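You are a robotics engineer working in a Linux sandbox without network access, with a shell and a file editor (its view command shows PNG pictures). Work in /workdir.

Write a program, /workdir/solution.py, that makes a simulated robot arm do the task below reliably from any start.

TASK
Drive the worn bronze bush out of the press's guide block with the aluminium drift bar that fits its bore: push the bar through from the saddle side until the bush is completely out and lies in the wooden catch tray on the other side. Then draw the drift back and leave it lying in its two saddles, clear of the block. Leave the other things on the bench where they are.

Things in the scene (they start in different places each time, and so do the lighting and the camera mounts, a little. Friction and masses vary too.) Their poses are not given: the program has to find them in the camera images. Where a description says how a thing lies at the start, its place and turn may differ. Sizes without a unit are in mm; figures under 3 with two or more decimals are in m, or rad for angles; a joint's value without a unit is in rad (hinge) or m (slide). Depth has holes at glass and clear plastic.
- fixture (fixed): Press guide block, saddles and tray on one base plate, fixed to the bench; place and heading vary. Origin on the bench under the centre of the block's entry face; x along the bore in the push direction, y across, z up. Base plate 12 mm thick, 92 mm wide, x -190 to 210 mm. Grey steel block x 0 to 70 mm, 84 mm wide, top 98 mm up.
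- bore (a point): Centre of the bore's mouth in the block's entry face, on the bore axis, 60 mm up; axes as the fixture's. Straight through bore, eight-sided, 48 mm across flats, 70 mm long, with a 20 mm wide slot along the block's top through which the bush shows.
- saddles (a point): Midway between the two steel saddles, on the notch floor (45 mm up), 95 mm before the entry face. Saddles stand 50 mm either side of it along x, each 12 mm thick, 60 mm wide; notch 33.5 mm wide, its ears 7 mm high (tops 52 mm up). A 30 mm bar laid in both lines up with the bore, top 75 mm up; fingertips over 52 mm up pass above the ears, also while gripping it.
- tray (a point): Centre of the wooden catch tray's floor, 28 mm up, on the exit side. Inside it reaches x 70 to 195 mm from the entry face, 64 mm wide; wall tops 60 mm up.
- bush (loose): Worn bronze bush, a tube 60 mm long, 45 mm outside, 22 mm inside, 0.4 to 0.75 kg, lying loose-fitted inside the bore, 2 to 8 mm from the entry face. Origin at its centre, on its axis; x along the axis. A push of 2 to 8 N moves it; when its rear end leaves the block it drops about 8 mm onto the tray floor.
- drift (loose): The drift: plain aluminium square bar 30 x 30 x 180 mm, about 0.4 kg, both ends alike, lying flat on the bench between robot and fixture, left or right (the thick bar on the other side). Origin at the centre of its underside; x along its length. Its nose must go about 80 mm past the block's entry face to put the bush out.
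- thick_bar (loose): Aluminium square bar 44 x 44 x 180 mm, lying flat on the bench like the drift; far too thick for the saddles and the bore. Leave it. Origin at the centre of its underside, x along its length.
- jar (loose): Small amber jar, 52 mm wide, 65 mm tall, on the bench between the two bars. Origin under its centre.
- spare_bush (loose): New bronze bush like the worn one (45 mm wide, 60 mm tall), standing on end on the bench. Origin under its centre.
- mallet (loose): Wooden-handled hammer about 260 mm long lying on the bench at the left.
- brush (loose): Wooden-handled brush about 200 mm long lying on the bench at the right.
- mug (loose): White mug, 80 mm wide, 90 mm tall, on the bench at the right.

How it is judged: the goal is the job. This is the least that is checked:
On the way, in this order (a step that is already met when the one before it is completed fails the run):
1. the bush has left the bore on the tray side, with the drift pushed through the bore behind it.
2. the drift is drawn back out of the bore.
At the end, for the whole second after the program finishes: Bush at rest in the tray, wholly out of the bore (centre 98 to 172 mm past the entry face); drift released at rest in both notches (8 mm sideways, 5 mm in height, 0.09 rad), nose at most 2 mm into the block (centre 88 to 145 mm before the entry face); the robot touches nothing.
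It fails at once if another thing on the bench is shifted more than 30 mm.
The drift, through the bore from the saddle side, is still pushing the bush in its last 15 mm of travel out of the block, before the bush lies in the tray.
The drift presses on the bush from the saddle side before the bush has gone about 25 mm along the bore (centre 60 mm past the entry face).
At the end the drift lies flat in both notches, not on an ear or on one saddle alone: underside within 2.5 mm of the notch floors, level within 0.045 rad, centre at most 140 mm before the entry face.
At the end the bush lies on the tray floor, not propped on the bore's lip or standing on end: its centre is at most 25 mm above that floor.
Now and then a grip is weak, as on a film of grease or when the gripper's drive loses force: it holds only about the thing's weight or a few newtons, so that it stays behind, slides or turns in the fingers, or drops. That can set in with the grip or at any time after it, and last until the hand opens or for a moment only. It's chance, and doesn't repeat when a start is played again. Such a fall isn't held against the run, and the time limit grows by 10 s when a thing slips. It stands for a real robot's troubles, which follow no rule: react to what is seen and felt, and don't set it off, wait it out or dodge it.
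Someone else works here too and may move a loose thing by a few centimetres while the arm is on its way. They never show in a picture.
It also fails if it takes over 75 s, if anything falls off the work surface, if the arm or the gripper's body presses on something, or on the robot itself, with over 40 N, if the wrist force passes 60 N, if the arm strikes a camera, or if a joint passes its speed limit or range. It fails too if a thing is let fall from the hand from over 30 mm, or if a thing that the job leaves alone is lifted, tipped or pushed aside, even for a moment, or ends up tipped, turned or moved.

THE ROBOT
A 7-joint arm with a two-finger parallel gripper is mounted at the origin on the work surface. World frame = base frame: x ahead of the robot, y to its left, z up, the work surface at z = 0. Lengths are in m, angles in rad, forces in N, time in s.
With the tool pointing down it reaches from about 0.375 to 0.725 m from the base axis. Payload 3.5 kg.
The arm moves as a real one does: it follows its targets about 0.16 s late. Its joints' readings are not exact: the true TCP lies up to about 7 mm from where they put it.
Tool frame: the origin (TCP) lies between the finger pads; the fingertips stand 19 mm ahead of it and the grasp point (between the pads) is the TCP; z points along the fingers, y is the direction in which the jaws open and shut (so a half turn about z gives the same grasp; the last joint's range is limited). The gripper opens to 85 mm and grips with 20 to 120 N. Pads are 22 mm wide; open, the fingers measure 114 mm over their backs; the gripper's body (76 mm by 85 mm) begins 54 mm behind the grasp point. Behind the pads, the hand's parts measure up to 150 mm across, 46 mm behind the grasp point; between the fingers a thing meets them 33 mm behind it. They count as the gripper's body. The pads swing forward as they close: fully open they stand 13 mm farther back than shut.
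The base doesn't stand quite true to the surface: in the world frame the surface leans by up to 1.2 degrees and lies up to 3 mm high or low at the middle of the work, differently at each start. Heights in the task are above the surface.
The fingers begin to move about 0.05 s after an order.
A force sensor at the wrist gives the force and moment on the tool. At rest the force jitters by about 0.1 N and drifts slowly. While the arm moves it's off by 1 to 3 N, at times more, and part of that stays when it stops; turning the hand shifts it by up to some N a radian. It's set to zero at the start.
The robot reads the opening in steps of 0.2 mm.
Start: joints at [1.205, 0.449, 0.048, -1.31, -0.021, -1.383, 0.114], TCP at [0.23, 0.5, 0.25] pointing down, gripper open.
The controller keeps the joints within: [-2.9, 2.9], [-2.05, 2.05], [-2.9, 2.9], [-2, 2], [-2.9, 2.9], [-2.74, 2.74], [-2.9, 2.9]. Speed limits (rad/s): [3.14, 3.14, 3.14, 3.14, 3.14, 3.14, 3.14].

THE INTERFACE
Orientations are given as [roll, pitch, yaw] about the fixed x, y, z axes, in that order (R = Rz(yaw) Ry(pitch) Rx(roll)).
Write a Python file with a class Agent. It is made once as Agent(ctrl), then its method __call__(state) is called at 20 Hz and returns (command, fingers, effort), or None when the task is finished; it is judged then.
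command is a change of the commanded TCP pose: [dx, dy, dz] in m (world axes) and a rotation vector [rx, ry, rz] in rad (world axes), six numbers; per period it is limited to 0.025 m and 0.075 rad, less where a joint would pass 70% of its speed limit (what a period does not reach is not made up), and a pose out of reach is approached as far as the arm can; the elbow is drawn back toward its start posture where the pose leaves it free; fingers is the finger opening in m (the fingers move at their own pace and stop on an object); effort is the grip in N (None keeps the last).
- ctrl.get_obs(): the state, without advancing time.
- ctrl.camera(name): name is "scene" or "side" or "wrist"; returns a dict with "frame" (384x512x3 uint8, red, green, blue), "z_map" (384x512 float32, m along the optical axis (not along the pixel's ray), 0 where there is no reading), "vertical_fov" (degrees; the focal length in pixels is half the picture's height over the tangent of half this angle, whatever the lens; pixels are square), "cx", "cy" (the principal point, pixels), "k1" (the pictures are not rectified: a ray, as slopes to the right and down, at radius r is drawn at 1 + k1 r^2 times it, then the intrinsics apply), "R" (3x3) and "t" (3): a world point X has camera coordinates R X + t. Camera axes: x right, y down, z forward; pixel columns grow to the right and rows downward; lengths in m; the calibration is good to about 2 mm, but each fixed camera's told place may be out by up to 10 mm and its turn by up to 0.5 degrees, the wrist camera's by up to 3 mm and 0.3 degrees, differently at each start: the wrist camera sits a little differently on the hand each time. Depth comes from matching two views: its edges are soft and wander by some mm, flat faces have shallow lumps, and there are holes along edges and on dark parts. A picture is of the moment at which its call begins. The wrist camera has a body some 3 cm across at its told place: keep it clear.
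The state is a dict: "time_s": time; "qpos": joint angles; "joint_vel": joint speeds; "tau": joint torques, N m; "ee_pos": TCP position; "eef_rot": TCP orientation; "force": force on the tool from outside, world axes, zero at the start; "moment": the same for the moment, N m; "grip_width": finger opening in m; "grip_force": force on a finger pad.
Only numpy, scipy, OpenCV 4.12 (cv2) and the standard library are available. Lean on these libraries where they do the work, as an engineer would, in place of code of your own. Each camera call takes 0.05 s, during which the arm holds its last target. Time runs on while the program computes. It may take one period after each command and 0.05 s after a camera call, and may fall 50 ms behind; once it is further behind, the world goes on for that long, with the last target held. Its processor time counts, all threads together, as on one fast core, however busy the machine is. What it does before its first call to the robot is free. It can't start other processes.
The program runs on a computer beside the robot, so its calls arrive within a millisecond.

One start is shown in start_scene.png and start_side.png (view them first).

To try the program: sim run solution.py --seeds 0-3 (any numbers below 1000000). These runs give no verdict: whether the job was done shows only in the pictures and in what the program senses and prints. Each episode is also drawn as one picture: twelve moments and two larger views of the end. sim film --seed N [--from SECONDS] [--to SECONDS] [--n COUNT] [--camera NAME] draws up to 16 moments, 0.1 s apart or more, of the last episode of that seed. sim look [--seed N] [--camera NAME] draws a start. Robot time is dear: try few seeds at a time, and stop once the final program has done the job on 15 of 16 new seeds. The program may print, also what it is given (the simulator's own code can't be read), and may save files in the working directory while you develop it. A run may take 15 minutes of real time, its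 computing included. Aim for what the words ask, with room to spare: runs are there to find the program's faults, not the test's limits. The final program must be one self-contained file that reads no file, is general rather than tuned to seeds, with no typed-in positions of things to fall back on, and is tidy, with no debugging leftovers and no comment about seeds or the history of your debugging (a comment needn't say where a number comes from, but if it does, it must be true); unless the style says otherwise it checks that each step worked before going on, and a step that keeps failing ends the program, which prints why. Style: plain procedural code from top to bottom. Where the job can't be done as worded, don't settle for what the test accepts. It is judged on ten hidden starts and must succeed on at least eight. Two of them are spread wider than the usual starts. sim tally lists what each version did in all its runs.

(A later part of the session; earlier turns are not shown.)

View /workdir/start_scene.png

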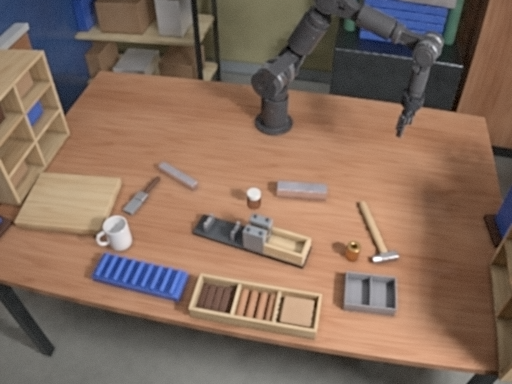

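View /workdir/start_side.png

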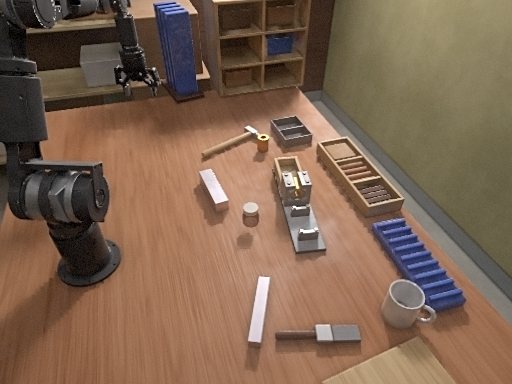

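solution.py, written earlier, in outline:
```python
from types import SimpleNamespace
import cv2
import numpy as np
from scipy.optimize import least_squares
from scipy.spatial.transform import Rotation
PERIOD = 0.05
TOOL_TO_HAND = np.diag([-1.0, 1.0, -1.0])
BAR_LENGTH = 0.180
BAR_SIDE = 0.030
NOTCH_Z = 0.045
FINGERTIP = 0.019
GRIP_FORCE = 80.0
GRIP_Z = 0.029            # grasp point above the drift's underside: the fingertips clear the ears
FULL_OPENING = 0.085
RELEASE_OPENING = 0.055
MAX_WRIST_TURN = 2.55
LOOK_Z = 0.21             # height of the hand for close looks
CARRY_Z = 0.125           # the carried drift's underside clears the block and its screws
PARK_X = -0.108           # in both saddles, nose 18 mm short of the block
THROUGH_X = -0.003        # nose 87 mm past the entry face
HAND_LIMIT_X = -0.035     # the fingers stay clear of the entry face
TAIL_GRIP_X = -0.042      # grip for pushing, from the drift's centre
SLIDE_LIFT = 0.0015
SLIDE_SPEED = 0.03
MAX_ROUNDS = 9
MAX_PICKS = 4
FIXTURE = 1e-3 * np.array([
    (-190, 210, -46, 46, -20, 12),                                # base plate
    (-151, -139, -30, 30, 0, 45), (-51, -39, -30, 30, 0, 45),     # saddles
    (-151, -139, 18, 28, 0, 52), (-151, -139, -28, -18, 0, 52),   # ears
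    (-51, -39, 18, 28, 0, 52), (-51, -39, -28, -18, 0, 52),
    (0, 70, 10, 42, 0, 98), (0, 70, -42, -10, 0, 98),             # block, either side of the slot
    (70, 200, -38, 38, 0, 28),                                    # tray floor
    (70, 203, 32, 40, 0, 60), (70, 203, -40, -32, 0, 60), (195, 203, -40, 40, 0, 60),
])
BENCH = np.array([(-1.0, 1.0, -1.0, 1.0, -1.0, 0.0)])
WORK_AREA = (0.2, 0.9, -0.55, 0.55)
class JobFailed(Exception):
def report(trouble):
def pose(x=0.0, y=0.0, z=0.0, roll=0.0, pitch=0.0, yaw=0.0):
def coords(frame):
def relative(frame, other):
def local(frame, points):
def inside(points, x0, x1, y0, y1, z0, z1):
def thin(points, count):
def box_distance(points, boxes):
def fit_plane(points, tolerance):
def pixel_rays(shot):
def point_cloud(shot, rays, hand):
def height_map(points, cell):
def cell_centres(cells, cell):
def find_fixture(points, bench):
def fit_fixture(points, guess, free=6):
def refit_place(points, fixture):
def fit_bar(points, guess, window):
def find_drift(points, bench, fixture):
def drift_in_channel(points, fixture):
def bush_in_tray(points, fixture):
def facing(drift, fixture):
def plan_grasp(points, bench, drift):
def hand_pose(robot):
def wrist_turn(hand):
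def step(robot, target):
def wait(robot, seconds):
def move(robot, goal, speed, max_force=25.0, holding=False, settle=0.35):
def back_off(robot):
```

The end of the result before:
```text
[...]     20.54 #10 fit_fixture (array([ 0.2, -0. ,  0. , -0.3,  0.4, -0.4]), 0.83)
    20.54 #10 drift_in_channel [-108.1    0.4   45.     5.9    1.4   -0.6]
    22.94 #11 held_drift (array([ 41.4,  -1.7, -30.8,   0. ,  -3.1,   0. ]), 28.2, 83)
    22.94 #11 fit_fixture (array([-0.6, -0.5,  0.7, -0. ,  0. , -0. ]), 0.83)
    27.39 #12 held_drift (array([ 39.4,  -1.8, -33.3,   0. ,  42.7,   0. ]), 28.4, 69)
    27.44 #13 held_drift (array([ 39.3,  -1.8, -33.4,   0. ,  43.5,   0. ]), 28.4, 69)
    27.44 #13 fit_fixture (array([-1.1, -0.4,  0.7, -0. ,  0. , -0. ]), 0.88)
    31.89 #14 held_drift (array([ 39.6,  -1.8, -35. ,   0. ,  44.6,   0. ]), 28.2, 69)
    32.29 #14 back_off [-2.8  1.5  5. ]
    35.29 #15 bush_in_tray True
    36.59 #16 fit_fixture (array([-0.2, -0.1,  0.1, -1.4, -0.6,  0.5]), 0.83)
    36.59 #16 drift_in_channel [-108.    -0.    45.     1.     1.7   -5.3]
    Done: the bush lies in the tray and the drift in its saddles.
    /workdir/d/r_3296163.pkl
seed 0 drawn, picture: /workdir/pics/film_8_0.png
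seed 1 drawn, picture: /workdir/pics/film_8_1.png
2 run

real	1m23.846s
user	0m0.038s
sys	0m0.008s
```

View /workdir/pics/film_8_1.png

```bash
cd /workdir; cat > lg.py <<'E'
import sys,pickle,cv2
from solution import *
np.set_printoptions(suppress=True,precision=1,linewidth=170,floatmode='fixed',sign=' ')
L=pickle.load(open(sys.argv[1],'rb'));t0,t1,k=float(sys.argv[2]),float(sys.argv[3]),int(sys.argv[4])
for T,st in [l for l in L['log'] if t0<=l[1]['time_s']<=t1][::k]:
    h=hand_pose(SimpleNamespace(state=st))
    print('%.2f'%st['time_s'],T[:3,3]*1e3,relative(T,h)*1e3,'F',st['force']@h[:3,:3],'M',st['moment']@h[:3,:3]*100,'%.1f %.0f'%(st['grip_width']*1e3,st['grip_force']))
if len(sys.argv)>5:
    ims=[L['shots'][int(i)]['frame'][...,::-1] for i in sys.argv[5].split(',')]
    while len(ims)%3: ims.append(ims[0]*0)
    cv2.imwrite('m.png',np.vstack([np.hstack(ims[i:i+3]) for i in range(0,len(ims),3)]))
E
python3 lg.py d/r_3296163.pkl 16.5 33 3 4,5,7,9,10,11,12,15,16; echo;python3 lg.py d/r_3289467.pkl 16.9 33 4
```

View /workdir/m.png

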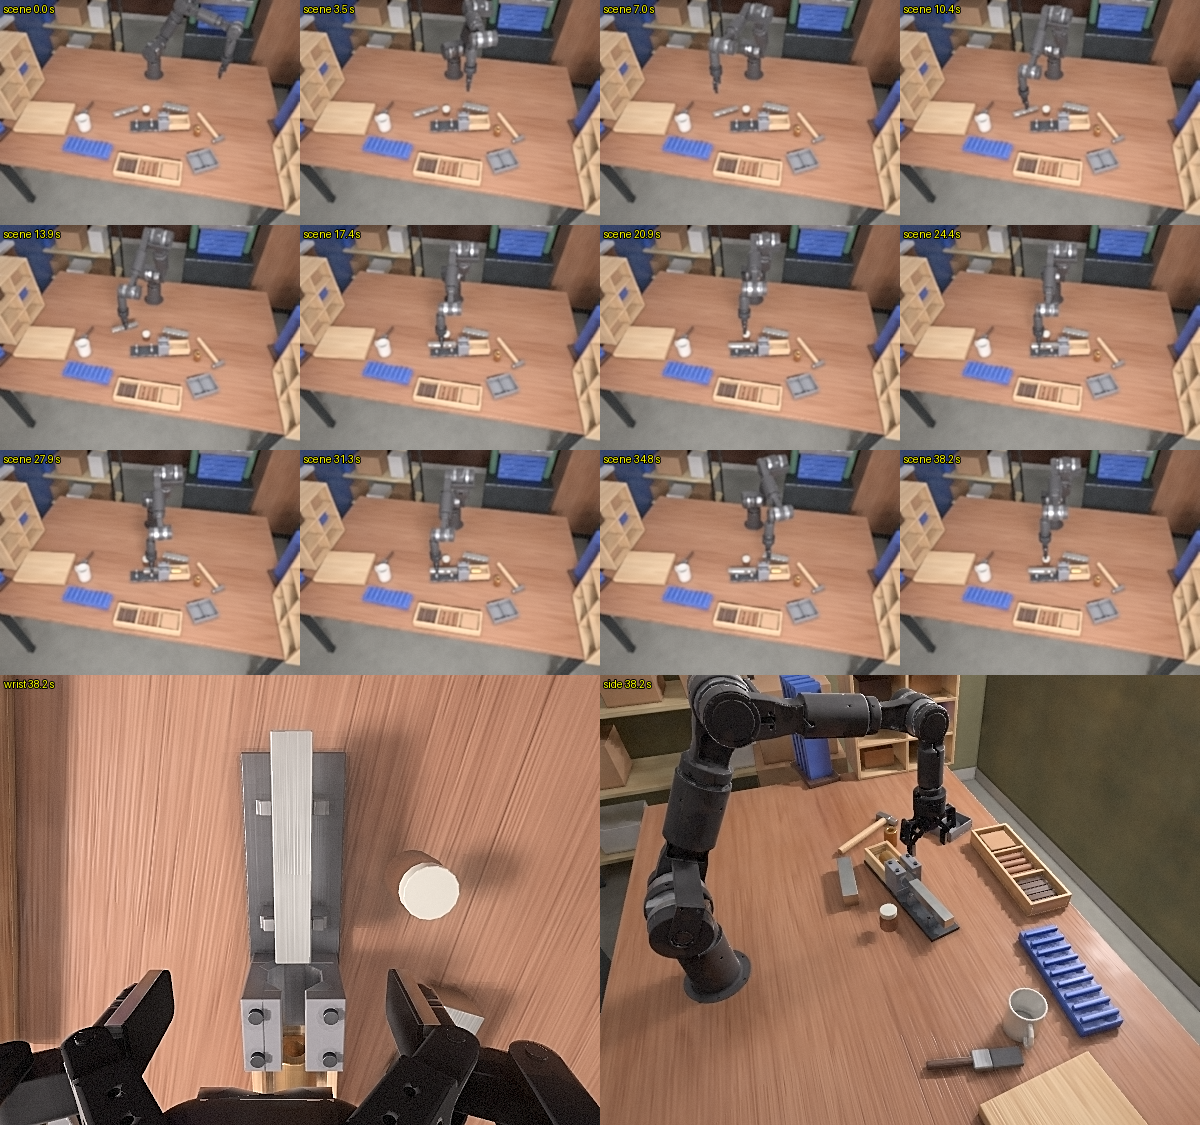

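```text
16.54 [ 574.8    6.6   91.2] [-0.9 -0.1  0.6 -1.0  0.1 -1.8] F [ 1.4  1.3 -4.0] M [ 1.0  0.3 -3.0] 28.4 79
16.69 [ 574.8    6.6   91.2] [-0.9 -0.1  0.3 -0.9  0.1 -1.8] F [ 1.3  1.2 -3.8] M [-0.0 -0.5 -2.6] 28.4 79
16.89 [ 575.2    6.4   89.1] [-0.7  0.2  2.1 -1.0  0.1 -1.7] F [ 1.4  1.1 -3.7] M [ 1.7 -0.8 -2.4] 28.4 79
17.04 [ 575.5    6.3   86.9] [-0.7  0.3  2.2 -0.8  0.1 -1.8] F [ 1.2  1.4 -4.0] M [ 2.3  0.4 -2.6] 28.4 79
17.19 [ 575.5    6.3   86.8] [-0.8  0.1  0.7 -0.5  0.0 -1.8] F [ 1.9  1.1 -4.2] M [ 2.8  0.5 -1.5] 28.4 79
17.34 [ 575.5    6.3   85.5] [-0.9 -0.0  1.4 -0.7  0.1 -1.8] F [ 1.5  1.2 -4.4] M [ 0.5  0.7 -3.2] 28.4 79
17.49 [ 575.4    6.3   83.7] [-0.9 -0.0  1.9 -0.7  0.0 -1.8] F [ 1.5  0.9 -4.0] M [ 1.4 -0.1 -2.0] 28.4 79
17.64 [ 575.4    6.3   82.0] [-0.9 -0.0  1.9 -0.6  0.0 -1.8] F [ 1.7  1.2 -4.2] M [ 1.1 -0.3 -2.7] 28.4 79
17.79 [ 575.4    6.3   80.2] [-0.9 -0.0  1.9 -0.6  0.0 -1.8] F [ 1.9  0.9 -4.1] M [ 1.4 -0.3 -2.3] 28.4 79
17.94 [ 575.3    6.3   78.5] [-0.9 -0.0  1.9 -0.6  0.1 -1.8] F [ 1.8  1.0 -3.9] M [ 0.9 -1.0 -1.8] 28.4 79
18.09 [ 575.3    6.3   76.9] [-0.9 -0.0  1.8 -0.6  0.0 -1.8] F [ 1.4  1.0 -4.0] M [ 1.2  0.6 -2.1] 28.4 79
18.24 [ 575.3    6.3   76.4] [-0.9  0.0  0.8 -0.6  0.0 -1.8] F [ 1.3  1.0 -3.8] M [ 1.8  0.1 -1.7] 28.4 79
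18.39 [ 575.3    6.3   76.4] [-0.9 -0.0  0.5 -0.4  0.1 -1.7] F [ 1.4  1.1 -1.8] M [ 1.6 -1.0 -2.0] 28.4 80
18.54 [ 575.3    6.3   76.4] [-1.0 -0.0  0.4 -0.5  0.4 -1.7] F [ 1.3  1.2  0.0] M [ 2.4 -1.0 -1.7] 41.7 0
18.69 [ 575.3    6.3   76.4] [-1.0 -0.1  0.3 -0.7  0.3 -1.7] F [ 1.1  0.9  0.1] M [ 2.7 -1.8 -2.1] 54.9 0
18.84 [ 575.3    6.3   77.9] [-1.0 -0.1 -1.2 -0.6  0.1 -1.8] F [ 1.3  1.1  0.1] M [ 2.7 -1.0 -1.3] 55.1 0
18.99 [ 575.3    6.3   90.6] [ -0.8   0.3 -13.6   1.2  -0.3  -1.7] F [ 1.2  0.8 -0.7] M [-0.3 -0.6 -2.5] 55.1 0
19.14 [ 575.3    6.3  116.2] [ -0.7   1.8 -26.0   6.9  -0.8  -1.8] F [ 0.8  1.4 -0.8] M [ 0.4 -2.2 -3.7] 55.1 0
19.29 [ 575.3    6.3  150.3] [ -0.9   0.2 -34.1   3.0  -0.3  -1.8] F [ 1.5  0.5 -1.1] M [ 1.1 -2.6 -1.6] 55.1 0
19.44 [ 575.3    6.3  175.8] [ -1.0  -0.3 -28.1   1.0  -0.0  -1.7] F [ 0.9  0.9  0.4] M [ 1.7 -2.0 -1.7] 55.1 0
19.59 [ 575.3    6.3  188.6] [ -1.0  -0.2 -15.9   0.0   0.2  -1.7] F [ 1.2  1.4  0.4] M [ 1.8 -1.7 -1.1] 55.1 0
19.74 [ 575.2    9.5  195.3] [-4.0  0.5 -9.2 -0.0  0.1 -2.0] F [ 0.9  1.4  0.2] M [ 1.7 -1.0 -2.4] 60.9 0
19.89 [ 574.8   19.1  211.2] [-12.3   2.0 -15.2   0.9  -0.4  -7.3] F [ 1.8  1.0 -0.3] M [ 1.7 -0.9 -1.3] 81.4 0
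20.04 [ 574.4   28.8  227.1] [-12.5   1.8 -16.1   0.2  -0.4  -5.5] F [ 1.8  1.6 -0.1] M [-0.2 -1.9 -2.9] 85.0 0
20.19 [ 574.2   32.0  232.4] [-4.1  0.2 -6.6 -1.2  0.0  0.0] F [ 1.8  1.3  1.0] M [ 1.3 -1.3 -3.2] 85.0 0
20.34 [ 574.2   32.0  232.4] [-0.2 -0.4 -0.9 -1.6  0.1  0.8] F [ 1.7  1.0 -0.2] M [ 0.8 -2.8 -2.4] 85.0 0
20.49 [ 574.2   32.0  232.4] [ 0.0 -0.2 -0.2 -0.6  0.1  0.0] F [ 1.5  0.9 -0.3] M [ 0.2 -2.6 -1.5] 85.0 0
20.69 [ 574.5   30.0  228.5] [ 2.0 -0.2  3.9 -0.5  0.0 -0.3] F [ 1.2  1.1 -0.1] M [ 1.3 -1.8 -2.9] 79.4 0
20.84 [ 575.6   22.0  213.0] [ 7.5 -1.2 16.9 -5.0 -0.2  0.4] F [ 1.3  1.1  0.8] M [ 1.4 -2.2 -1.4] 58.7 0
20.99 [ 577.6    8.0  185.9] [13.2 -1.3 27.9 -4.1  0.7  1.0] F [ 1.8  0.8  0.1] M [ 1.1 -2.6 -2.1] 55.1 0
21.14 [579.9  -8.0 154.9] [15.5 -1.3 32.6 -2.4  0.7  1.0] F [ 1.7  1.0 -0.8] M [ 1.4 -3.6 -2.6] 55.1 0
21.29 [581.8 -22.1 127.8] [13.8 -1.2 29.7 -1.7  0.8  1.3] F [ 1.8  0.5 -0.2] M [ 1.0 -0.7 -1.7] 55.1 0
21.44 [583.0 -30.1 112.3] [ 7.0 -0.5 19.2 -1.3  0.6 -0.9] F [ 1.0  1.1 -0.5] M [ 0.1 -1.4 -1.5] 55.1 0
21.59 [583.2 -32.1 107.7] [ 0.4  0.2  7.7 -0.8  0.5 -3.2] F [ 1.0  1.0 -0.4] M [ 0.8 -0.7 -1.3] 55.1 0
21.74 [583.1 -32.1 101.6] [-1.1 -0.1  7.2 -1.4  0.4 -2.0] F [ 1.4  1.3  0.3] M [ 2.2  0.2 -1.9] 55.1 0
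21.89 [583.0 -32.1  93.4] [-1.0 -0.2  8.6 -1.4  0.2 -1.6] F [ 1.2  1.7  0.3] M [ 2.0 -1.8 -2.6] 55.1 0
22.04 [582.9 -32.1  85.3] [-1.1 -0.1  8.6 -0.9 -0.1 -1.7] F [ 1.3  0.8  0.0] M [ 1.5 -2.0 -0.4] 55.1 0
22.19 [582.8 -32.1  79.1] [-1.0  0.0  6.5 -0.7 -0.5 -2.2] F [ 1.7  1.1 -0.1] M [ 0.5 -1.2 -3.3] 55.1 0
22.34 [582.7 -32.1  78.4] [-1.0  0.1  1.7 -0.4 -0.8 -2.6] F [ 1.5  1.1  0.1] M [ 0.9 -1.3 -2.8] 55.1 0
22.49 [582.7 -32.1  78.4] [-1.0  0.1  0.4 -0.7 -0.6 -2.7] F [ 1.5  1.1  0.4] M [ 2.0 -0.2 -2.7] 55.1 0
22.64 [582.7 -32.1  78.4] [-1.1  0.0  0.3 -0.9 -0.0 -2.6] F [ 1.6  1.2  0.3] M [ 1.8 -0.8 -2.7] 49.1 0
22.79 [582.7 -32.1  78.4] [-1.4 -0.3  0.6 -2.0  0.8 -2.5] F [ 1.8  0.9  3.6] M [ -4.3 -11.1  -2.1] 28.2 82
22.94 [582.7 -32.1  78.4] [-1.4 -0.3  0.6 -1.5  2.0 -2.7] F [  1.5   0.9  12.3] M [-0.1  0.1 -1.0] 28.2 83
23.14 [583.4 -32.7  79.5] [-0.7  0.2 -0.5 -1.4  1.0 -3.0] F [ 1.7  1.0  9.4] M [ 4.6  1.0 -1.6] 28.2 83
23.29 [584.0 -33.3  80.5] [ 0.0  0.7 -1.5 -1.1  0.6 -3.0] F [ 1.5  0.9  3.4] M [ 0.5 -1.2 -2.1] 28.2 82
23.44 [584.0 -32.9  80.5] [-0.3  0.6 -1.2 -0.1  0.3 -2.8] F [ 1.7  1.0 -2.9] M [ 1.5  0.6 -2.4] 28.4 70
23.59 [583.3 -29.6  80.5] [-3.5  0.3 -0.8  0.2  0.4 -0.3] F [ 1.6  1.1 -2.5] M [ 0.6  5.0 -0.9] 28.4 70
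23.74 [582.4 -25.2  80.5] [-7.1  0.4 -0.8  1.1  0.3 -3.8] F [ 0.9  1.4 -2.7] M [ 3.3  8.4 -1.8] 28.4 70
23.89 [581.4 -20.8  80.5] [-6.8 -0.3 -0.8 -0.0  0.5 -4.2] F [ 1.1  0.9 -2.9] M [ 0.8  6.2 -1.1] 28.4 70
24.04 [580.5 -16.4  80.5] [-6.1 -0.2 -0.3 -0.2  0.7 -2.8] F [ 1.4  0.9 -3.0] M [-0.2  6.4 -2.2] 28.4 70
24.19 [579.6 -12.0  80.5] [-5.7 -0.2  0.0 -0.5  0.7 -1.8] F [ 1.2  1.2 -2.0] M [ 1.5  8.1 -0.7] 28.4 70
24.34 [578.7  -7.6  80.5] [-5.4 -0.2  0.1 -0.7  0.2 -1.4] F [ 0.6  1.1 -2.4] M [ 1.0  6.9 -2.3] 28.4 70
24.49 [577.7  -3.2  80.6] [-5.6 -0.2  0.2 -0.9  0.3 -1.4] F [-0.5  0.5 -3.0] M [ 0.3 40.1 -2.3] 28.4 70
24.64 [ 576.8    1.2   80.6] [-5.5 -0.1  0.1 -0.8  0.1 -1.4] F [-0.6  0.7 -3.0] M [ 1.6 38.6 -2.1] 28.4 70
24.79 [ 575.9    5.6   80.6] [-5.2 -0.2  0.1 -0.8 -0.3 -1.0] F [-0.5  0.9 -2.7] M [ 1.4 40.2 -2.3] 28.4 70
24.94 [ 575.0   10.0   80.6] [-5.3 -0.1  0.2 -0.8 -0.0 -1.2] F [-0.6  0.7 -2.8] M [ 0.0 39.2 -1.4] 28.4 70
25.09 [ 574.1   14.4   80.6] [-5.4 -0.1  0.2 -0.7  0.0 -1.3] F [-0.7  0.4 -2.2] M [ 1.1 38.9 -1.3] 28.4 69
25.24 [ 573.1   18.8   80.6] [-5.4 -0.1  0.2 -0.7  0.0 -1.1] F [-0.5  1.0 -2.0] M [ 1.0 37.8 -2.1] 28.4 69
25.39 [ 572.2   23.2   80.6] [-5.4 -0.1  0.2 -0.7  0.0 -1.0] F [-0.4  1.5 -2.1] M [ 1.5 37.8 -1.0] 28.4 69
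25.54 [ 571.3   27.6   80.6] [-5.5 -0.1  0.3 -0.8  0.2 -1.2] F [-0.8  1.1 -2.0] M [  3.3  39.1   0.4] 28.4 69
25.69 [ 570.4   32.0   80.6] [-5.5 -0.1  0.3 -1.0  0.1 -1.6] F [-0.3  0.4 -1.3] M [ 1.2 37.7 -0.3] 28.4 69
25.84 [ 569.4   36.4   80.6] [-5.1 -0.1  0.2 -0.8 -0.4 -1.5] F [ 0.3  0.7 -1.1] M [ 0.4 24.8 -1.5] 28.4 69
25.99 [ 568.5   40.8   80.6] [-5.2 -0.1  0.3 -0.9 -0.1 -1.4] F [-0.1  1.0 -0.0] M [ 1.7 27.6 -2.1] 28.4 69
26.14 [ 567.6   45.2   80.7] [-5.6 -0.1  0.3 -1.0  0.3 -1.7] F [-0.6  1.4 -0.2] M [ 2.0 31.5 -1.5] 28.4 69
26.29 [ 566.7   49.6   80.7] [-5.6  0.1  0.2 -0.3  0.3 -1.8] F [-0.4  0.9  0.0] M [ 3.3 33.0 -0.1] 28.4 69
26.44 [ 565.8   54.0   80.7] [-5.5  0.4  0.1  0.8  0.1 -1.8] F [-0.4  1.3 -0.5] M [ 2.5 32.6 -1.0] 28.4 69
26.59 [ 564.8   58.4   80.7] [-5.5  0.4 -0.0  0.8 -0.1 -1.9] F [ 0.2  1.3 -1.9] M [  2.4  30.2   0.2] 28.4 69
26.74 [ 563.9   62.8   80.7] [-5.2  0.4 -0.2  0.8 -0.4 -1.8] F [-1.4  1.2 -2.2] M [  3.2  40.7   1.7] 28.4 69
26.89 [ 563.0   67.2   80.7] [-5.4  0.5 -0.1  0.9 -0.2 -2.0] F [-0.1  1.3 -2.9] M [ 2.9 32.0 -0.2] 28.4 69
27.04 [ 562.3   70.6   80.7] [-4.4  0.4  0.0  0.9  0.0 -1.7] F [ 0.0  1.1 -2.6] M [ 2.4 31.2 -0.8] 28.4 69
27.19 [ 562.2   70.9   80.7] [-1.6  0.3  0.1  0.6  0.1 -1.1] F [-0.2  1.3 -3.0] M [  7.2  31.0   2.1] 28.4 69
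27.34 [ 562.2   70.9   80.7] [-1.1  0.3  0.1  0.3  0.3 -1.5] F [-0.4  1.6 -3.0] M [ 14.9  32.6   5.7] 28.4 69
27.59 [ 562.3   70.5   80.8] [-0.6  0.2 -0.0  0.0  6.8 -1.9] F [-0.7  2.0 -3.1] M [ 19.4  34.8  10.1] 28.4 69
27.74 [ 562.5   69.1   81.2] [ 1.4  0.3 -0.7 -0.6 23.8 -1.6] F [-0.2  1.3 -2.5] M [ 0.9 31.7 -2.5] 28.4 68
27.89 [ 562.6   68.3   81.4] [ 2.0  0.3 -0.8 -0.2 15.5 -0.8] F [ 2.0  0.9 -3.2] M [ 1.1 -2.7 -2.1] 28.4 69
28.04 [ 562.7   68.0   81.4] [ 0.5  0.1 -0.2 -0.5  3.2  0.5] F [ 1.6  0.7 -3.1] M [ 2.7  1.8 -1.8] 28.4 69
28.19 [ 563.3   64.7   81.4] [ 1.9  0.3 -0.0 -0.2  0.5 -1.2] F [ 1.7  0.9 -3.3] M [ 4.2  1.9  0.8] 28.4 69
28.34 [ 564.3   60.4   81.4] [ 4.4 -0.1  0.4 -1.1 -0.3  0.4] F [ 1.3  1.1 -3.1] M [ 12.4   0.4   5.6] 28.2 69
28.49 [ 565.2   56.0   81.3] [ 4.4 -0.3  1.1 -2.3 -0.4 -0.0] F [ 1.3  1.6 -2.8] M [ 19.2   0.4   8.9] 28.2 69
28.64 [ 566.1   51.7   81.3] [ 4.4 -0.4  1.3 -2.7 -0.6 -0.2] F [ 1.2  2.3 -2.9] M [24.7 -4.3 11.9] 28.2 69
28.79 [ 567.0   47.3   81.3] [ 4.4 -0.4  0.6 -1.9 -0.7 -0.5] F [ 1.8  1.7 -2.3] M [22.3 -7.7 11.9] 28.2 69
28.94 [ 567.9   43.0   81.3] [ 4.1 -0.6  0.7 -2.3 -0.3 -1.3] F [ 2.9  1.5  0.5] M [ 14.3 -25.8   5.1] 28.2 70
29.09 [ 568.8   38.6   81.3] [ 4.0 -0.6  0.6 -2.4 -0.3 -2.5] F [ 2.9  0.7  1.1] M [  3.0 -28.0  -2.0] 28.2 70
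29.24 [ 569.7   34.3   81.3] [ 3.9 -0.3  0.2 -1.4 -0.3 -3.8] F [ 3.0  1.1  0.5] M [  0.8 -22.6  -2.8] 28.2 70
29.39 [ 570.6   29.9   81.3] [ 3.8 -0.1  0.0 -0.9 -0.4 -3.2] F [ 2.7  1.1  0.5] M [ -0.2 -21.2  -3.1] 28.2 69
29.54 [ 571.5   25.6   81.3] [ 3.8 -0.0 -0.1 -0.7 -0.7 -2.8] F [ 2.3  0.8  0.1] M [  0.2 -19.6  -1.1] 28.2 69
29.69 [ 572.4   21.2   81.3] [ 3.8  0.0 -0.1 -0.6 -0.6 -2.5] F [ 2.4  0.9 -0.6] M [  0.1 -18.8  -1.1] 28.2 69
29.84 [ 573.4   16.9   81.3] [ 3.6  0.1 -0.1 -0.5 -0.2 -2.2] F [ 2.0  1.0 -0.6] M [ -0.5 -16.5  -1.2] 28.2 69
29.99 [ 574.3   12.5   81.3] [ 3.5  0.1 -0.1 -0.4  0.1 -2.2] F [ 2.3  0.9 -0.9] M [  0.3 -14.8  -2.4] 28.2 69
30.14 [ 575.2    8.2   81.3] [ 3.3  0.1 -0.0 -0.5  0.4 -2.4] F [ 2.2  1.2 -1.1] M [  1.5 -14.1  -1.7] 28.2 69
30.29 [ 576.1    3.8   81.2] [ 3.1  0.2  0.0 -0.5  0.6 -2.5] F [ 2.1  1.1 -1.0] M [  0.4 -13.5  -1.4] 28.2 69
30.44 [577.0  -0.5  81.2] [ 3.0  0.2  0.1 -0.5  0.8 -2.8] F [ 2.2  0.2 -1.3] M [ -0.8 -11.1  -1.6] 28.2 69
30.59 [577.9  -4.9  81.2] [ 3.2  0.2  0.0 -0.5  0.5 -2.4] F [ 1.9  0.8 -1.6] M [  0.7 -11.1  -2.2] 28.2 69
30.74 [578.8  -9.2  81.2] [ 3.4  0.1 -0.0 -0.5  0.3 -2.0] F [ 2.2  1.2 -1.9] M [ 2.2 -9.7 -1.0] 28.2 69
30.89 [579.7 -13.6  81.2] [ 3.5  0.0 -0.0 -0.5  0.2 -2.0] F [ 1.9  1.1 -1.5] M [  1.1 -11.1  -1.6] 28.2 69
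31.04 [580.6 -17.9  81.2] [ 3.6  0.0 -0.0 -0.5  0.1 -1.9] F [ 1.6  1.3 -2.1] M [ 1.4 -9.5 -1.5] 28.2 69
31.19 [581.6 -22.3  81.2] [ 3.6  0.0 -0.0 -0.6  0.1 -1.9] F [ 2.1  1.0 -2.0] M [ 1.9 -7.8 -1.5] 28.2 69
31.34 [582.5 -26.6  81.2] [ 3.6  0.0 -0.0 -0.5  0.0 -1.9] F [ 1.5  1.4 -2.0] M [ 2.5 -7.9 -2.7] 28.2 69
31.49 [583.3 -30.6  81.2] [ 3.3 -0.0 -0.0 -0.6  0.1 -1.9] F [ 1.6  1.3 -2.3] M [ 2.7 -7.7 -2.4] 28.2 69
31.64 [583.5 -31.7  81.2] [ 0.5  0.0  0.1 -0.6  0.1 -2.3] F [ 1.7  1.2 -2.3] M [ 2.9 -7.0 -2.0] 28.2 69
31.79 [583.5 -31.7  81.2] [-1.2  0.2  0.2 -0.6  0.1 -2.9] F [ 1.7  1.4 -2.3] M [ 2.7 -5.3 -2.6] 28.2 69
31.99 [583.5 -31.7  81.0] [-1.3  0.1  0.3 -0.6  0.3 -2.2] F [ 1.4  1.5 -2.3] M [ 1.8  4.2 -2.6] 28.2 69
32.14 [583.5 -31.7  80.0] [-1.3  0.1  1.3 -0.6  0.2 -2.1] F [ 1.3  1.3 -2.3] M [ 1.9  4.5 -2.3] 28.2 69
32.29 [583.5 -31.7  79.7] [-1.3  0.1  1.5 -0.3  0.3 -2.0] F [ 2.2  2.6  4.8] M [ 22.8 -14.1  -2.6] 28.2 70
32.44 [583.7 -33.0  81.2] [-0.0 -0.1 -0.0 -0.3  0.3  1.1] F [ 2.5  3.4  5.8] M [ 39.2 -16.0  -2.9] 28.2 70
32.59 [583.7 -33.0  81.2] [-0.1 -0.2  0.0 -0.5  0.3  2.0] F [ 2.3  3.0  3.0] M [ 30.2 -11.1  -2.5] 28.2 70
32.74 [583.7 -33.0  81.2] [-0.2 -0.3 -0.0 -0.8 -0.1  0.4] F [ 1.6  1.6  0.2] M [ 1.9  1.5 -3.5] 34.2 0
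32.89 [583.7 -33.0  81.2] [-0.8 -0.3 -0.0 -1.2  0.1 -1.0] F [ 1.8  1.3  0.4] M [ 1.3  0.8 -1.8] 54.6 0

16.91 [ 564.7 -217.0   92.9] [-1.5 -0.2  0.4 -0.4 -0.2 -2.9] F [-2.2 -0.3 -4.0] M [-0.1  8.6 -0.9] 28.2 81
17.16 [ 564.7 -217.4   89.8] [-1.0 -0.2  2.7 -0.5 -0.3 -2.9] F [-2.2  0.0 -3.6] M [ 1.2  8.8 -3.4] 28.2 81
17.36 [ 564.7 -217.6   88.7] [-0.8 -0.1  0.8  0.1 -0.6 -2.7] F [-2.7 -0.1 -4.2] M [ 0.0 11.1 -1.6] 28.2 81
17.56 [ 564.7 -217.6   87.3] [-0.9 -0.2  1.4 -0.2 -0.4 -2.4] F [-3.0 -0.0 -4.3] M [ 1.0 11.1 -2.1] 28.2 81
17.76 [ 564.7 -217.5   84.9] [-0.9 -0.2  1.9 -0.1 -0.3 -2.2] F [-2.5  0.3 -4.1] M [ 1.0  9.6 -1.7] 28.2 81
17.96 [ 564.7 -217.5   82.6] [-1.0 -0.2  1.9 -0.1 -0.4 -2.4] F [-2.2 -0.1 -3.8] M [-1.3  9.9 -2.8] 28.2 81
18.16 [ 564.7 -217.5   80.3] [-1.4 -0.1  1.9 -0.1 -0.2 -2.8] F [-2.2 -0.3 -3.9] M [-1.7  8.9 -0.0] 28.2 81
18.36 [ 564.7 -217.5   78.4] [-1.5 -0.1  1.5 -0.1 -0.2 -2.9] F [-2.6 -0.3 -3.7] M [-0.8 11.6 -2.2] 28.2 81
18.56 [ 564.7 -217.5   78.2] [-1.5 -0.1  0.5 -0.0 -0.1 -3.4] F [-2.3 -0.2 -1.6] M [ 1.1 10.3 -2.4] 28.2 81
18.76 [ 564.7 -217.5   78.2] [-1.7 -0.2  0.4 -0.2  0.2 -4.7] F [-2.5 -0.1 -0.0] M [ 0.3  9.9 -2.6] 41.5 0
18.96 [ 564.7 -217.5   78.2] [-1.7 -0.3  0.4 -0.5  0.2 -3.8] F [-2.7 -0.4  0.1] M [-1.4 10.6 -2.3] 55.1 0
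19.16 [ 564.7 -217.5   87.6] [-1.8 -0.2 -8.8 -0.4  0.2 -3.5] F [-2.6 -0.4  0.1] M [-3.8  9.9 -2.6] 55.1 0
19.36 [ 564.7 -217.5  121.7] [ -2.8   1.8 -28.5   6.2   1.3  -4.2] F [-3.4  0.3 -2.0] M [ 1.5 12.3 -2.7] 55.1 0
19.56 [ 564.7 -217.5  166.7] [ -2.9   0.6 -34.0   3.2   1.2  -3.6] F [-2.5 -0.8 -0.2] M [-2.2  7.7 -1.6] 55.1 0
19.76 [ 564.7 -217.5  188.4] [ -2.4   0.2 -17.6   1.3   0.3  -4.0] F [-2.6  0.0  0.4] M [-1.3  9.4 -1.7] 55.1 0
19.96 [ 565.9 -211.7  201.1] [ -7.4   0.1 -12.6   1.5  -0.3  -4.3] F [-2.3 -0.2  0.2] M [-0.3  8.9 -2.7] 68.0 0
20.16 [ 568.2 -200.1  223.3] [-14.1   0.1 -16.7   1.1  -0.1  -9.5] F [-3.6 -0.5 -0.0] M [-0.6 14.1 -2.2] 85.0 0
20.36 [ 569.4 -194.3  234.4] [-3.6 -0.7 -6.9 -0.7 -1.0 -0.3] F [-1.4  0.1 -0.0] M [-0.3 -0.1 -1.9] 85.0 0
20.56 [ 569.4 -194.3  234.4] [-1.0 -0.2 -0.5 -0.1 -0.2 -1.6] F [-2.3 -0.7 -0.2] M [-1.0  8.3 -1.3] 85.0 0
20.81 [ 569.2 -195.0  233.1] [-0.1 -0.1  1.3  0.2 -0.2 -2.0] F [-2.2 -0.5 -0.2] M [-1.9  8.7 -2.1] 85.0 0
21.01 [ 567.1 -204.2  214.9] [ 7.6 -1.2 17.0 -5.2 -0.9 -0.4] F [-1.7  0.1  0.7] M [ 0.2  3.4 -2.4] 58.7 0
21.21 [ 562.7 -223.3  177.3] [14.3 -0.8 30.4 -3.4 -0.1 -0.7] F [-2.3 -0.6  1.1] M [-1.0  5.8 -1.9] 55.1 0
21.41 [ 558.0 -243.7  137.0] [15.0 -0.8 32.0 -2.3 -0.1 -0.5] F [-1.1 -0.1  0.2] M [-1.4  6.7 -2.1] 55.1 0
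21.61 [ 555.2 -255.6  113.7] [ 7.9 -0.5 19.3 -1.2 -0.1 -0.8] F [-2.0  0.0 -0.7] M [ 0.5 10.0 -1.9] 55.1 0
21.81 [ 554.8 -257.6  107.7] [-1.9  0.2  6.2 -0.5  0.0 -5.9] F [-2.5 -0.3 -0.4] M [ 0.7 11.1 -1.8] 55.1 0
22.01 [ 554.8 -257.5   97.5] [-1.0 -0.4  8.4 -1.1 -0.5 -2.3] F [-2.0 -0.0  0.3] M [ 0.8  7.8 -3.0] 55.1 0
22.21 [ 554.9 -257.4   86.6] [-0.4 -0.4  8.6 -0.4 -0.8 -1.3] F [-2.2 -0.3 -0.5] M [ 1.2  9.6 -0.7] 55.1 0
22.41 [ 554.9 -257.3   79.8] [-0.4 -0.3  4.8  0.0 -0.8 -1.4] F [-2.0 -0.4 -0.3] M [-0.7  7.9 -1.6] 55.1 0
22.61 [ 554.9 -257.3   79.8] [-0.9 -0.2  0.6 -0.1 -0.4 -2.1] F [-2.4  0.0 -0.1] M [-1.7  8.8 -2.3] 55.1 0
22.81 [ 554.9 -257.3   79.8] [-1.3 -0.2  0.3 -0.3 -0.2 -2.8] F [-2.3 -0.2 -0.3] M [ 0.7  7.5 -3.5] 49.1 0
23.01 [ 554.9 -257.3   79.8] [-1.6 -0.3  0.5 -0.6  0.5 -2.9] F [-0.4  0.5 16.7] M [ 17.6 -32.3  -2.1] 28.2 83
23.26 [ 554.7 -257.7   80.3] [-1.2 -0.3 -0.0 -0.6  0.7 -2.9] F [-0.7  0.1 13.7] M [ 15.2 -30.4  -1.3] 28.1 83
23.46 [ 554.3 -258.9   81.8] [-0.6 -0.4 -1.5 -0.7  1.5 -2.9] F [ 0.3 -0.9 12.0] M [ -5.0 -46.2  -2.9] 28.1 83
23.66 [ 554.5 -257.8   81.8] [-2.8 -0.1 -1.4 -0.4  1.4 -6.1] F [-0.3 -0.7  8.8] M [ -5.3 -36.3  -2.4] 28.1 83
23.86 [ 555.9 -252.4   81.8] [-8.3 -0.1 -1.4 -0.4  1.8 -6.1] F [-3.7 -0.5  5.9] M [ 0.2 25.9 -3.0] 28.1 82
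24.06 [ 557.3 -246.6   81.9] [-11.8   0.1  -1.4  -0.3   2.3 -10.0] F [-4.4 -0.2  5.1] M [ 2.8 40.6 -0.9] 28.1 82
24.26 [ 558.7 -240.7   81.9] [-11.6  -0.0  -1.4  -0.5   2.1  -9.8] F [-4.1 -0.8  5.6] M [ 2.5 40.2 -2.0] 28.1 82
24.46 [ 560.2 -234.9   82.0] [-11.6  -0.1  -1.4  -0.4   2.3  -9.5] F [-4.7  0.1  5.5] M [ 2.9 39.7 -2.1] 28.1 82
24.66 [ 561.6 -229.1   82.1] [-11.7  -0.1  -1.4  -0.4   2.6  -9.4] F [-3.7  0.1  5.7] M [ 2.7 36.7 -1.7] 28.1 82
24.86 [ 563.0 -223.3   82.1] [-11.8  -0.2  -1.4  -0.4   2.9  -9.2] F [-4.0 -0.4  5.2] M [ 2.0 35.1 -3.3] 28.1 82
25.06 [ 564.5 -217.5   82.2] [-13.4  -0.3  -1.3  -1.0   7.5  -8.1] F [-6.1 -0.8  0.8] M [-3.9 52.6 -2.7] 28.1 82
25.26 [ 565.9 -211.6   82.2] [-7.0 -0.1 -1.4 -0.3 -1.8 -8.1] F [-4.7 -0.5 -2.9] M [-3.2 56.3 -2.2] 28.1 81
25.46 [ 567.3 -205.8   82.3] [-5.9 -0.1 -0.7 -0.0 -1.7 -5.3] F [-4.0 -0.0 -4.2] M [-1.9 66.8 -1.7] 28.1 81
25.66 [ 568.7 -200.0   82.4] [-5.8 -0.0 -0.1  0.2 -0.8 -4.0] F [-3.8 -0.3 -4.0] M [-5.7 62.5 -5.5] 28.1 81
25.86 [ 570.2 -194.2   82.4] [-5.8  0.2  0.1  0.8 -0.6 -3.2] F [-3.6 -0.0 -3.3] M [-0.3 48.2 -2.1] 28.1 81
26.06 [ 571.6 -188.4   82.5] [-5.1  0.0  0.1  0.7 -0.6 -1.4] F [-3.0 -0.0 -3.0] M [-0.7 30.1 -0.7] 28.1 81
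26.26 [ 573.0 -182.6   82.5] [-4.0 -0.2  0.1  0.4 -0.6  0.5] F [-3.3 -0.1 -4.0] M [ 0.8 41.9 -2.5] 28.1 81
26.46 [ 574.4 -176.7   82.6] [-5.3 -0.1  0.1  0.4 -0.6 -0.4] F [-3.5 -0.1 -3.9] M [-1.2 45.5 -4.0] 28.1 81
26.66 [ 575.9 -170.9   82.7] [-7.7  0.6  0.1  2.0 -0.2 -4.9] F [-4.2 -0.0 -3.7] M [-1.9 65.1 -1.9] 28.1 81
26.86 [ 577.3 -165.1   82.7] [-6.6  0.5  0.1  1.9 -0.1 -3.8] F [-3.9  0.4 -4.0] M [-0.2 51.2 -2.4] 28.1 81
27.06 [ 578.7 -159.3   82.8] [-6.3  0.1  0.2  0.7  0.2 -2.0] F [-3.9 -0.5 -4.2] M [-1.4 54.3 -1.9] 28.1 81
27.26 [ 579.9 -154.6   82.8] [-5.2 -0.0  0.2  0.2  0.4 -2.3] F [-3.5 -0.5 -4.2] M [-1.3 51.8 -1.2] 28.1 81
27.46 [ 580.0 -154.2   82.8] [-1.9 -0.1  0.2  0.0  0.3 -2.1] F [-3.7 -0.3 -3.8] M [-0.4 50.5 -1.9] 28.1 81
27.76 [ 580.0 -154.4   82.9] [-1.4 -0.0  0.2 -0.0  0.6 -2.9] F [-3.5 -0.0 -3.9] M [  1.4  51.4   0.4] 28.1 81
27.96 [ 579.9 -155.9   83.0] [ 0.4  0.4 -0.2  0.2  2.8 -3.2] F [-2.8 -0.1 -3.9] M [ 0.2 35.0 -2.5] 28.1 81
28.16 [ 579.6 -157.0   83.0] [ 1.5  0.4 -0.3  0.3  1.1 -1.6] F [-2.9 -0.3 -3.7] M [-3.7 39.7 -4.7] 28.1 81
28.36 [ 578.3 -162.4   83.0] [ 3.8  0.1  0.2 -0.4 -0.1 -1.5] F [-2.0 -0.3 -3.5] M [-2.4 24.8 -2.0] 28.1 81
28.56 [ 576.9 -168.1   82.9] [ 3.4 -0.3  0.8 -1.3 -0.4 -2.7] F [-2.7 -0.3 -4.0] M [-0.3 26.2 -1.3] 28.1 81
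28.76 [ 575.5 -173.9   82.8] [ 3.4 -0.5  1.3 -2.2 -0.7 -2.7] F [-1.9 -0.1 -3.6] M [-0.3 24.4 -2.1] 28.1 81
28.96 [ 574.0 -179.6   82.8] [ 3.6 -0.4  0.7 -1.2 -0.9 -2.3] F [-2.1 -0.1 -3.6] M [-0.3 27.4 -1.4] 28.1 81
29.16 [ 572.6 -185.4   82.7] [ 3.5 -0.3  0.3 -0.4 -0.7 -2.4] F [-2.7 -0.7 -3.6] M [-1.4 26.0 -3.9] 28.1 81
29.36 [ 571.2 -191.1   82.7] [ 3.2 -0.2  0.2 -0.2 -0.4 -2.8] F [-2.4 -0.2 -3.7] M [-0.6 24.6 -1.3] 28.1 81
29.56 [ 569.8 -196.8   82.6] [ 3.2 -0.1  0.1 -0.1 -0.3 -2.9] F [-2.0  0.2 -4.1] M [ 1.0 25.6 -0.9] 28.1 81
29.76 [ 568.4 -202.6   82.6] [ 3.1 -0.1  0.1 -0.1 -0.3 -3.0] F [-1.7 -0.0 -3.6] M [ 1.1 24.2 -3.1] 28.1 81
29.96 [ 567.0 -208.3   82.5] [ 3.1 -0.1  0.1 -0.1 -0.3 -3.1] F [-1.8 -0.1 -3.8] M [ 1.3 25.5 -2.1] 28.1 81
30.16 [ 565.6 -214.1   82.4] [ 3.1 -0.1  0.1 -0.1 -0.4 -3.3] F [-2.1 -0.3 -3.6] M [-1.5 22.7 -1.5] 28.1 81
30.36 [ 564.2 -219.8   82.4] [ 3.0 -0.1  0.1 -0.1 -0.4 -3.6] F [-2.4 -0.5 -4.3] M [-1.9 23.7 -1.1] 28.1 81
30.56 [ 562.8 -225.6   82.3] [ 2.9 -0.0  0.2 -0.1 -0.5 -4.0] F [-2.6 -0.2 -3.7] M [-0.8 25.8 -2.3] 28.1 81
30.76 [ 561.4 -231.3   82.3] [ 2.6  0.0  0.2 -0.0  0.1 -4.1] F [-2.1  0.2 -3.4] M [-0.5 26.2 -1.4] 28.1 81
30.96 [ 560.0 -237.1   82.2] [ 2.8 -0.1  0.2 -0.1  0.1 -3.6] F [-2.6  0.1 -3.3] M [-0.8 24.7 -1.5] 28.1 81
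31.16 [ 558.5 -242.8   82.1] [ 3.0 -0.1  0.1 -0.1 -0.1 -3.2] F [-2.0 -0.2 -3.8] M [-1.1 25.3 -0.5] 28.1 81
31.36 [ 557.1 -248.5   82.1] [ 3.0 -0.1  0.1 -0.1 -0.2 -3.1] F [-2.2 -0.2 -3.8] M [-0.5 25.7 -1.6] 28.1 81
31.56 [ 555.7 -254.3   82.0] [ 3.1 -0.1  0.2 -0.2 -0.2 -3.1] F [-2.3 -0.0 -3.7] M [ 0.7 24.5 -2.1] 28.1 81
31.76 [ 555.2 -256.4   82.0] [-0.0 -0.1  0.1 -0.1 -0.1 -3.3] F [-2.2  0.1 -3.6] M [ 0.1 28.0 -1.9] 28.1 81
31.96 [ 555.2 -256.4   82.0] [-1.3 -0.1  0.2 -0.1 -0.3 -3.0] F [-2.2 -0.4 -3.8] M [-0.5 25.1 -1.8] 28.1 81
32.21 [ 555.2 -256.4   81.2] [-1.3 -0.1  0.9 -0.1 -0.2 -2.8] F [-2.2 -0.4 -3.6] M [-0.6 23.8 -0.7] 28.1 81
32.41 [ 555.2 -256.4   80.5] [-1.4 -0.1  0.9  0.6 -0.3 -2.2] F [-1.8 -0.2 -3.7] M [-1.6 24.2 -0.9] 28.1 81
32.61 [ 555.2 -256.4   80.5] [-1.5 -0.7  0.8 -1.1 -0.1 -1.3] F [-2.4 -0.3  0.5] M [-0.1  8.0 -1.9] 34.0 0
32.81 [ 555.2 -256.4   80.5] [-1.5 -0.8  0.7 -1.3 -0.1 -2.4] F [-2.3 -0.0  0.1] M [-0.3 10.4 -1.6] 54.9 0
```

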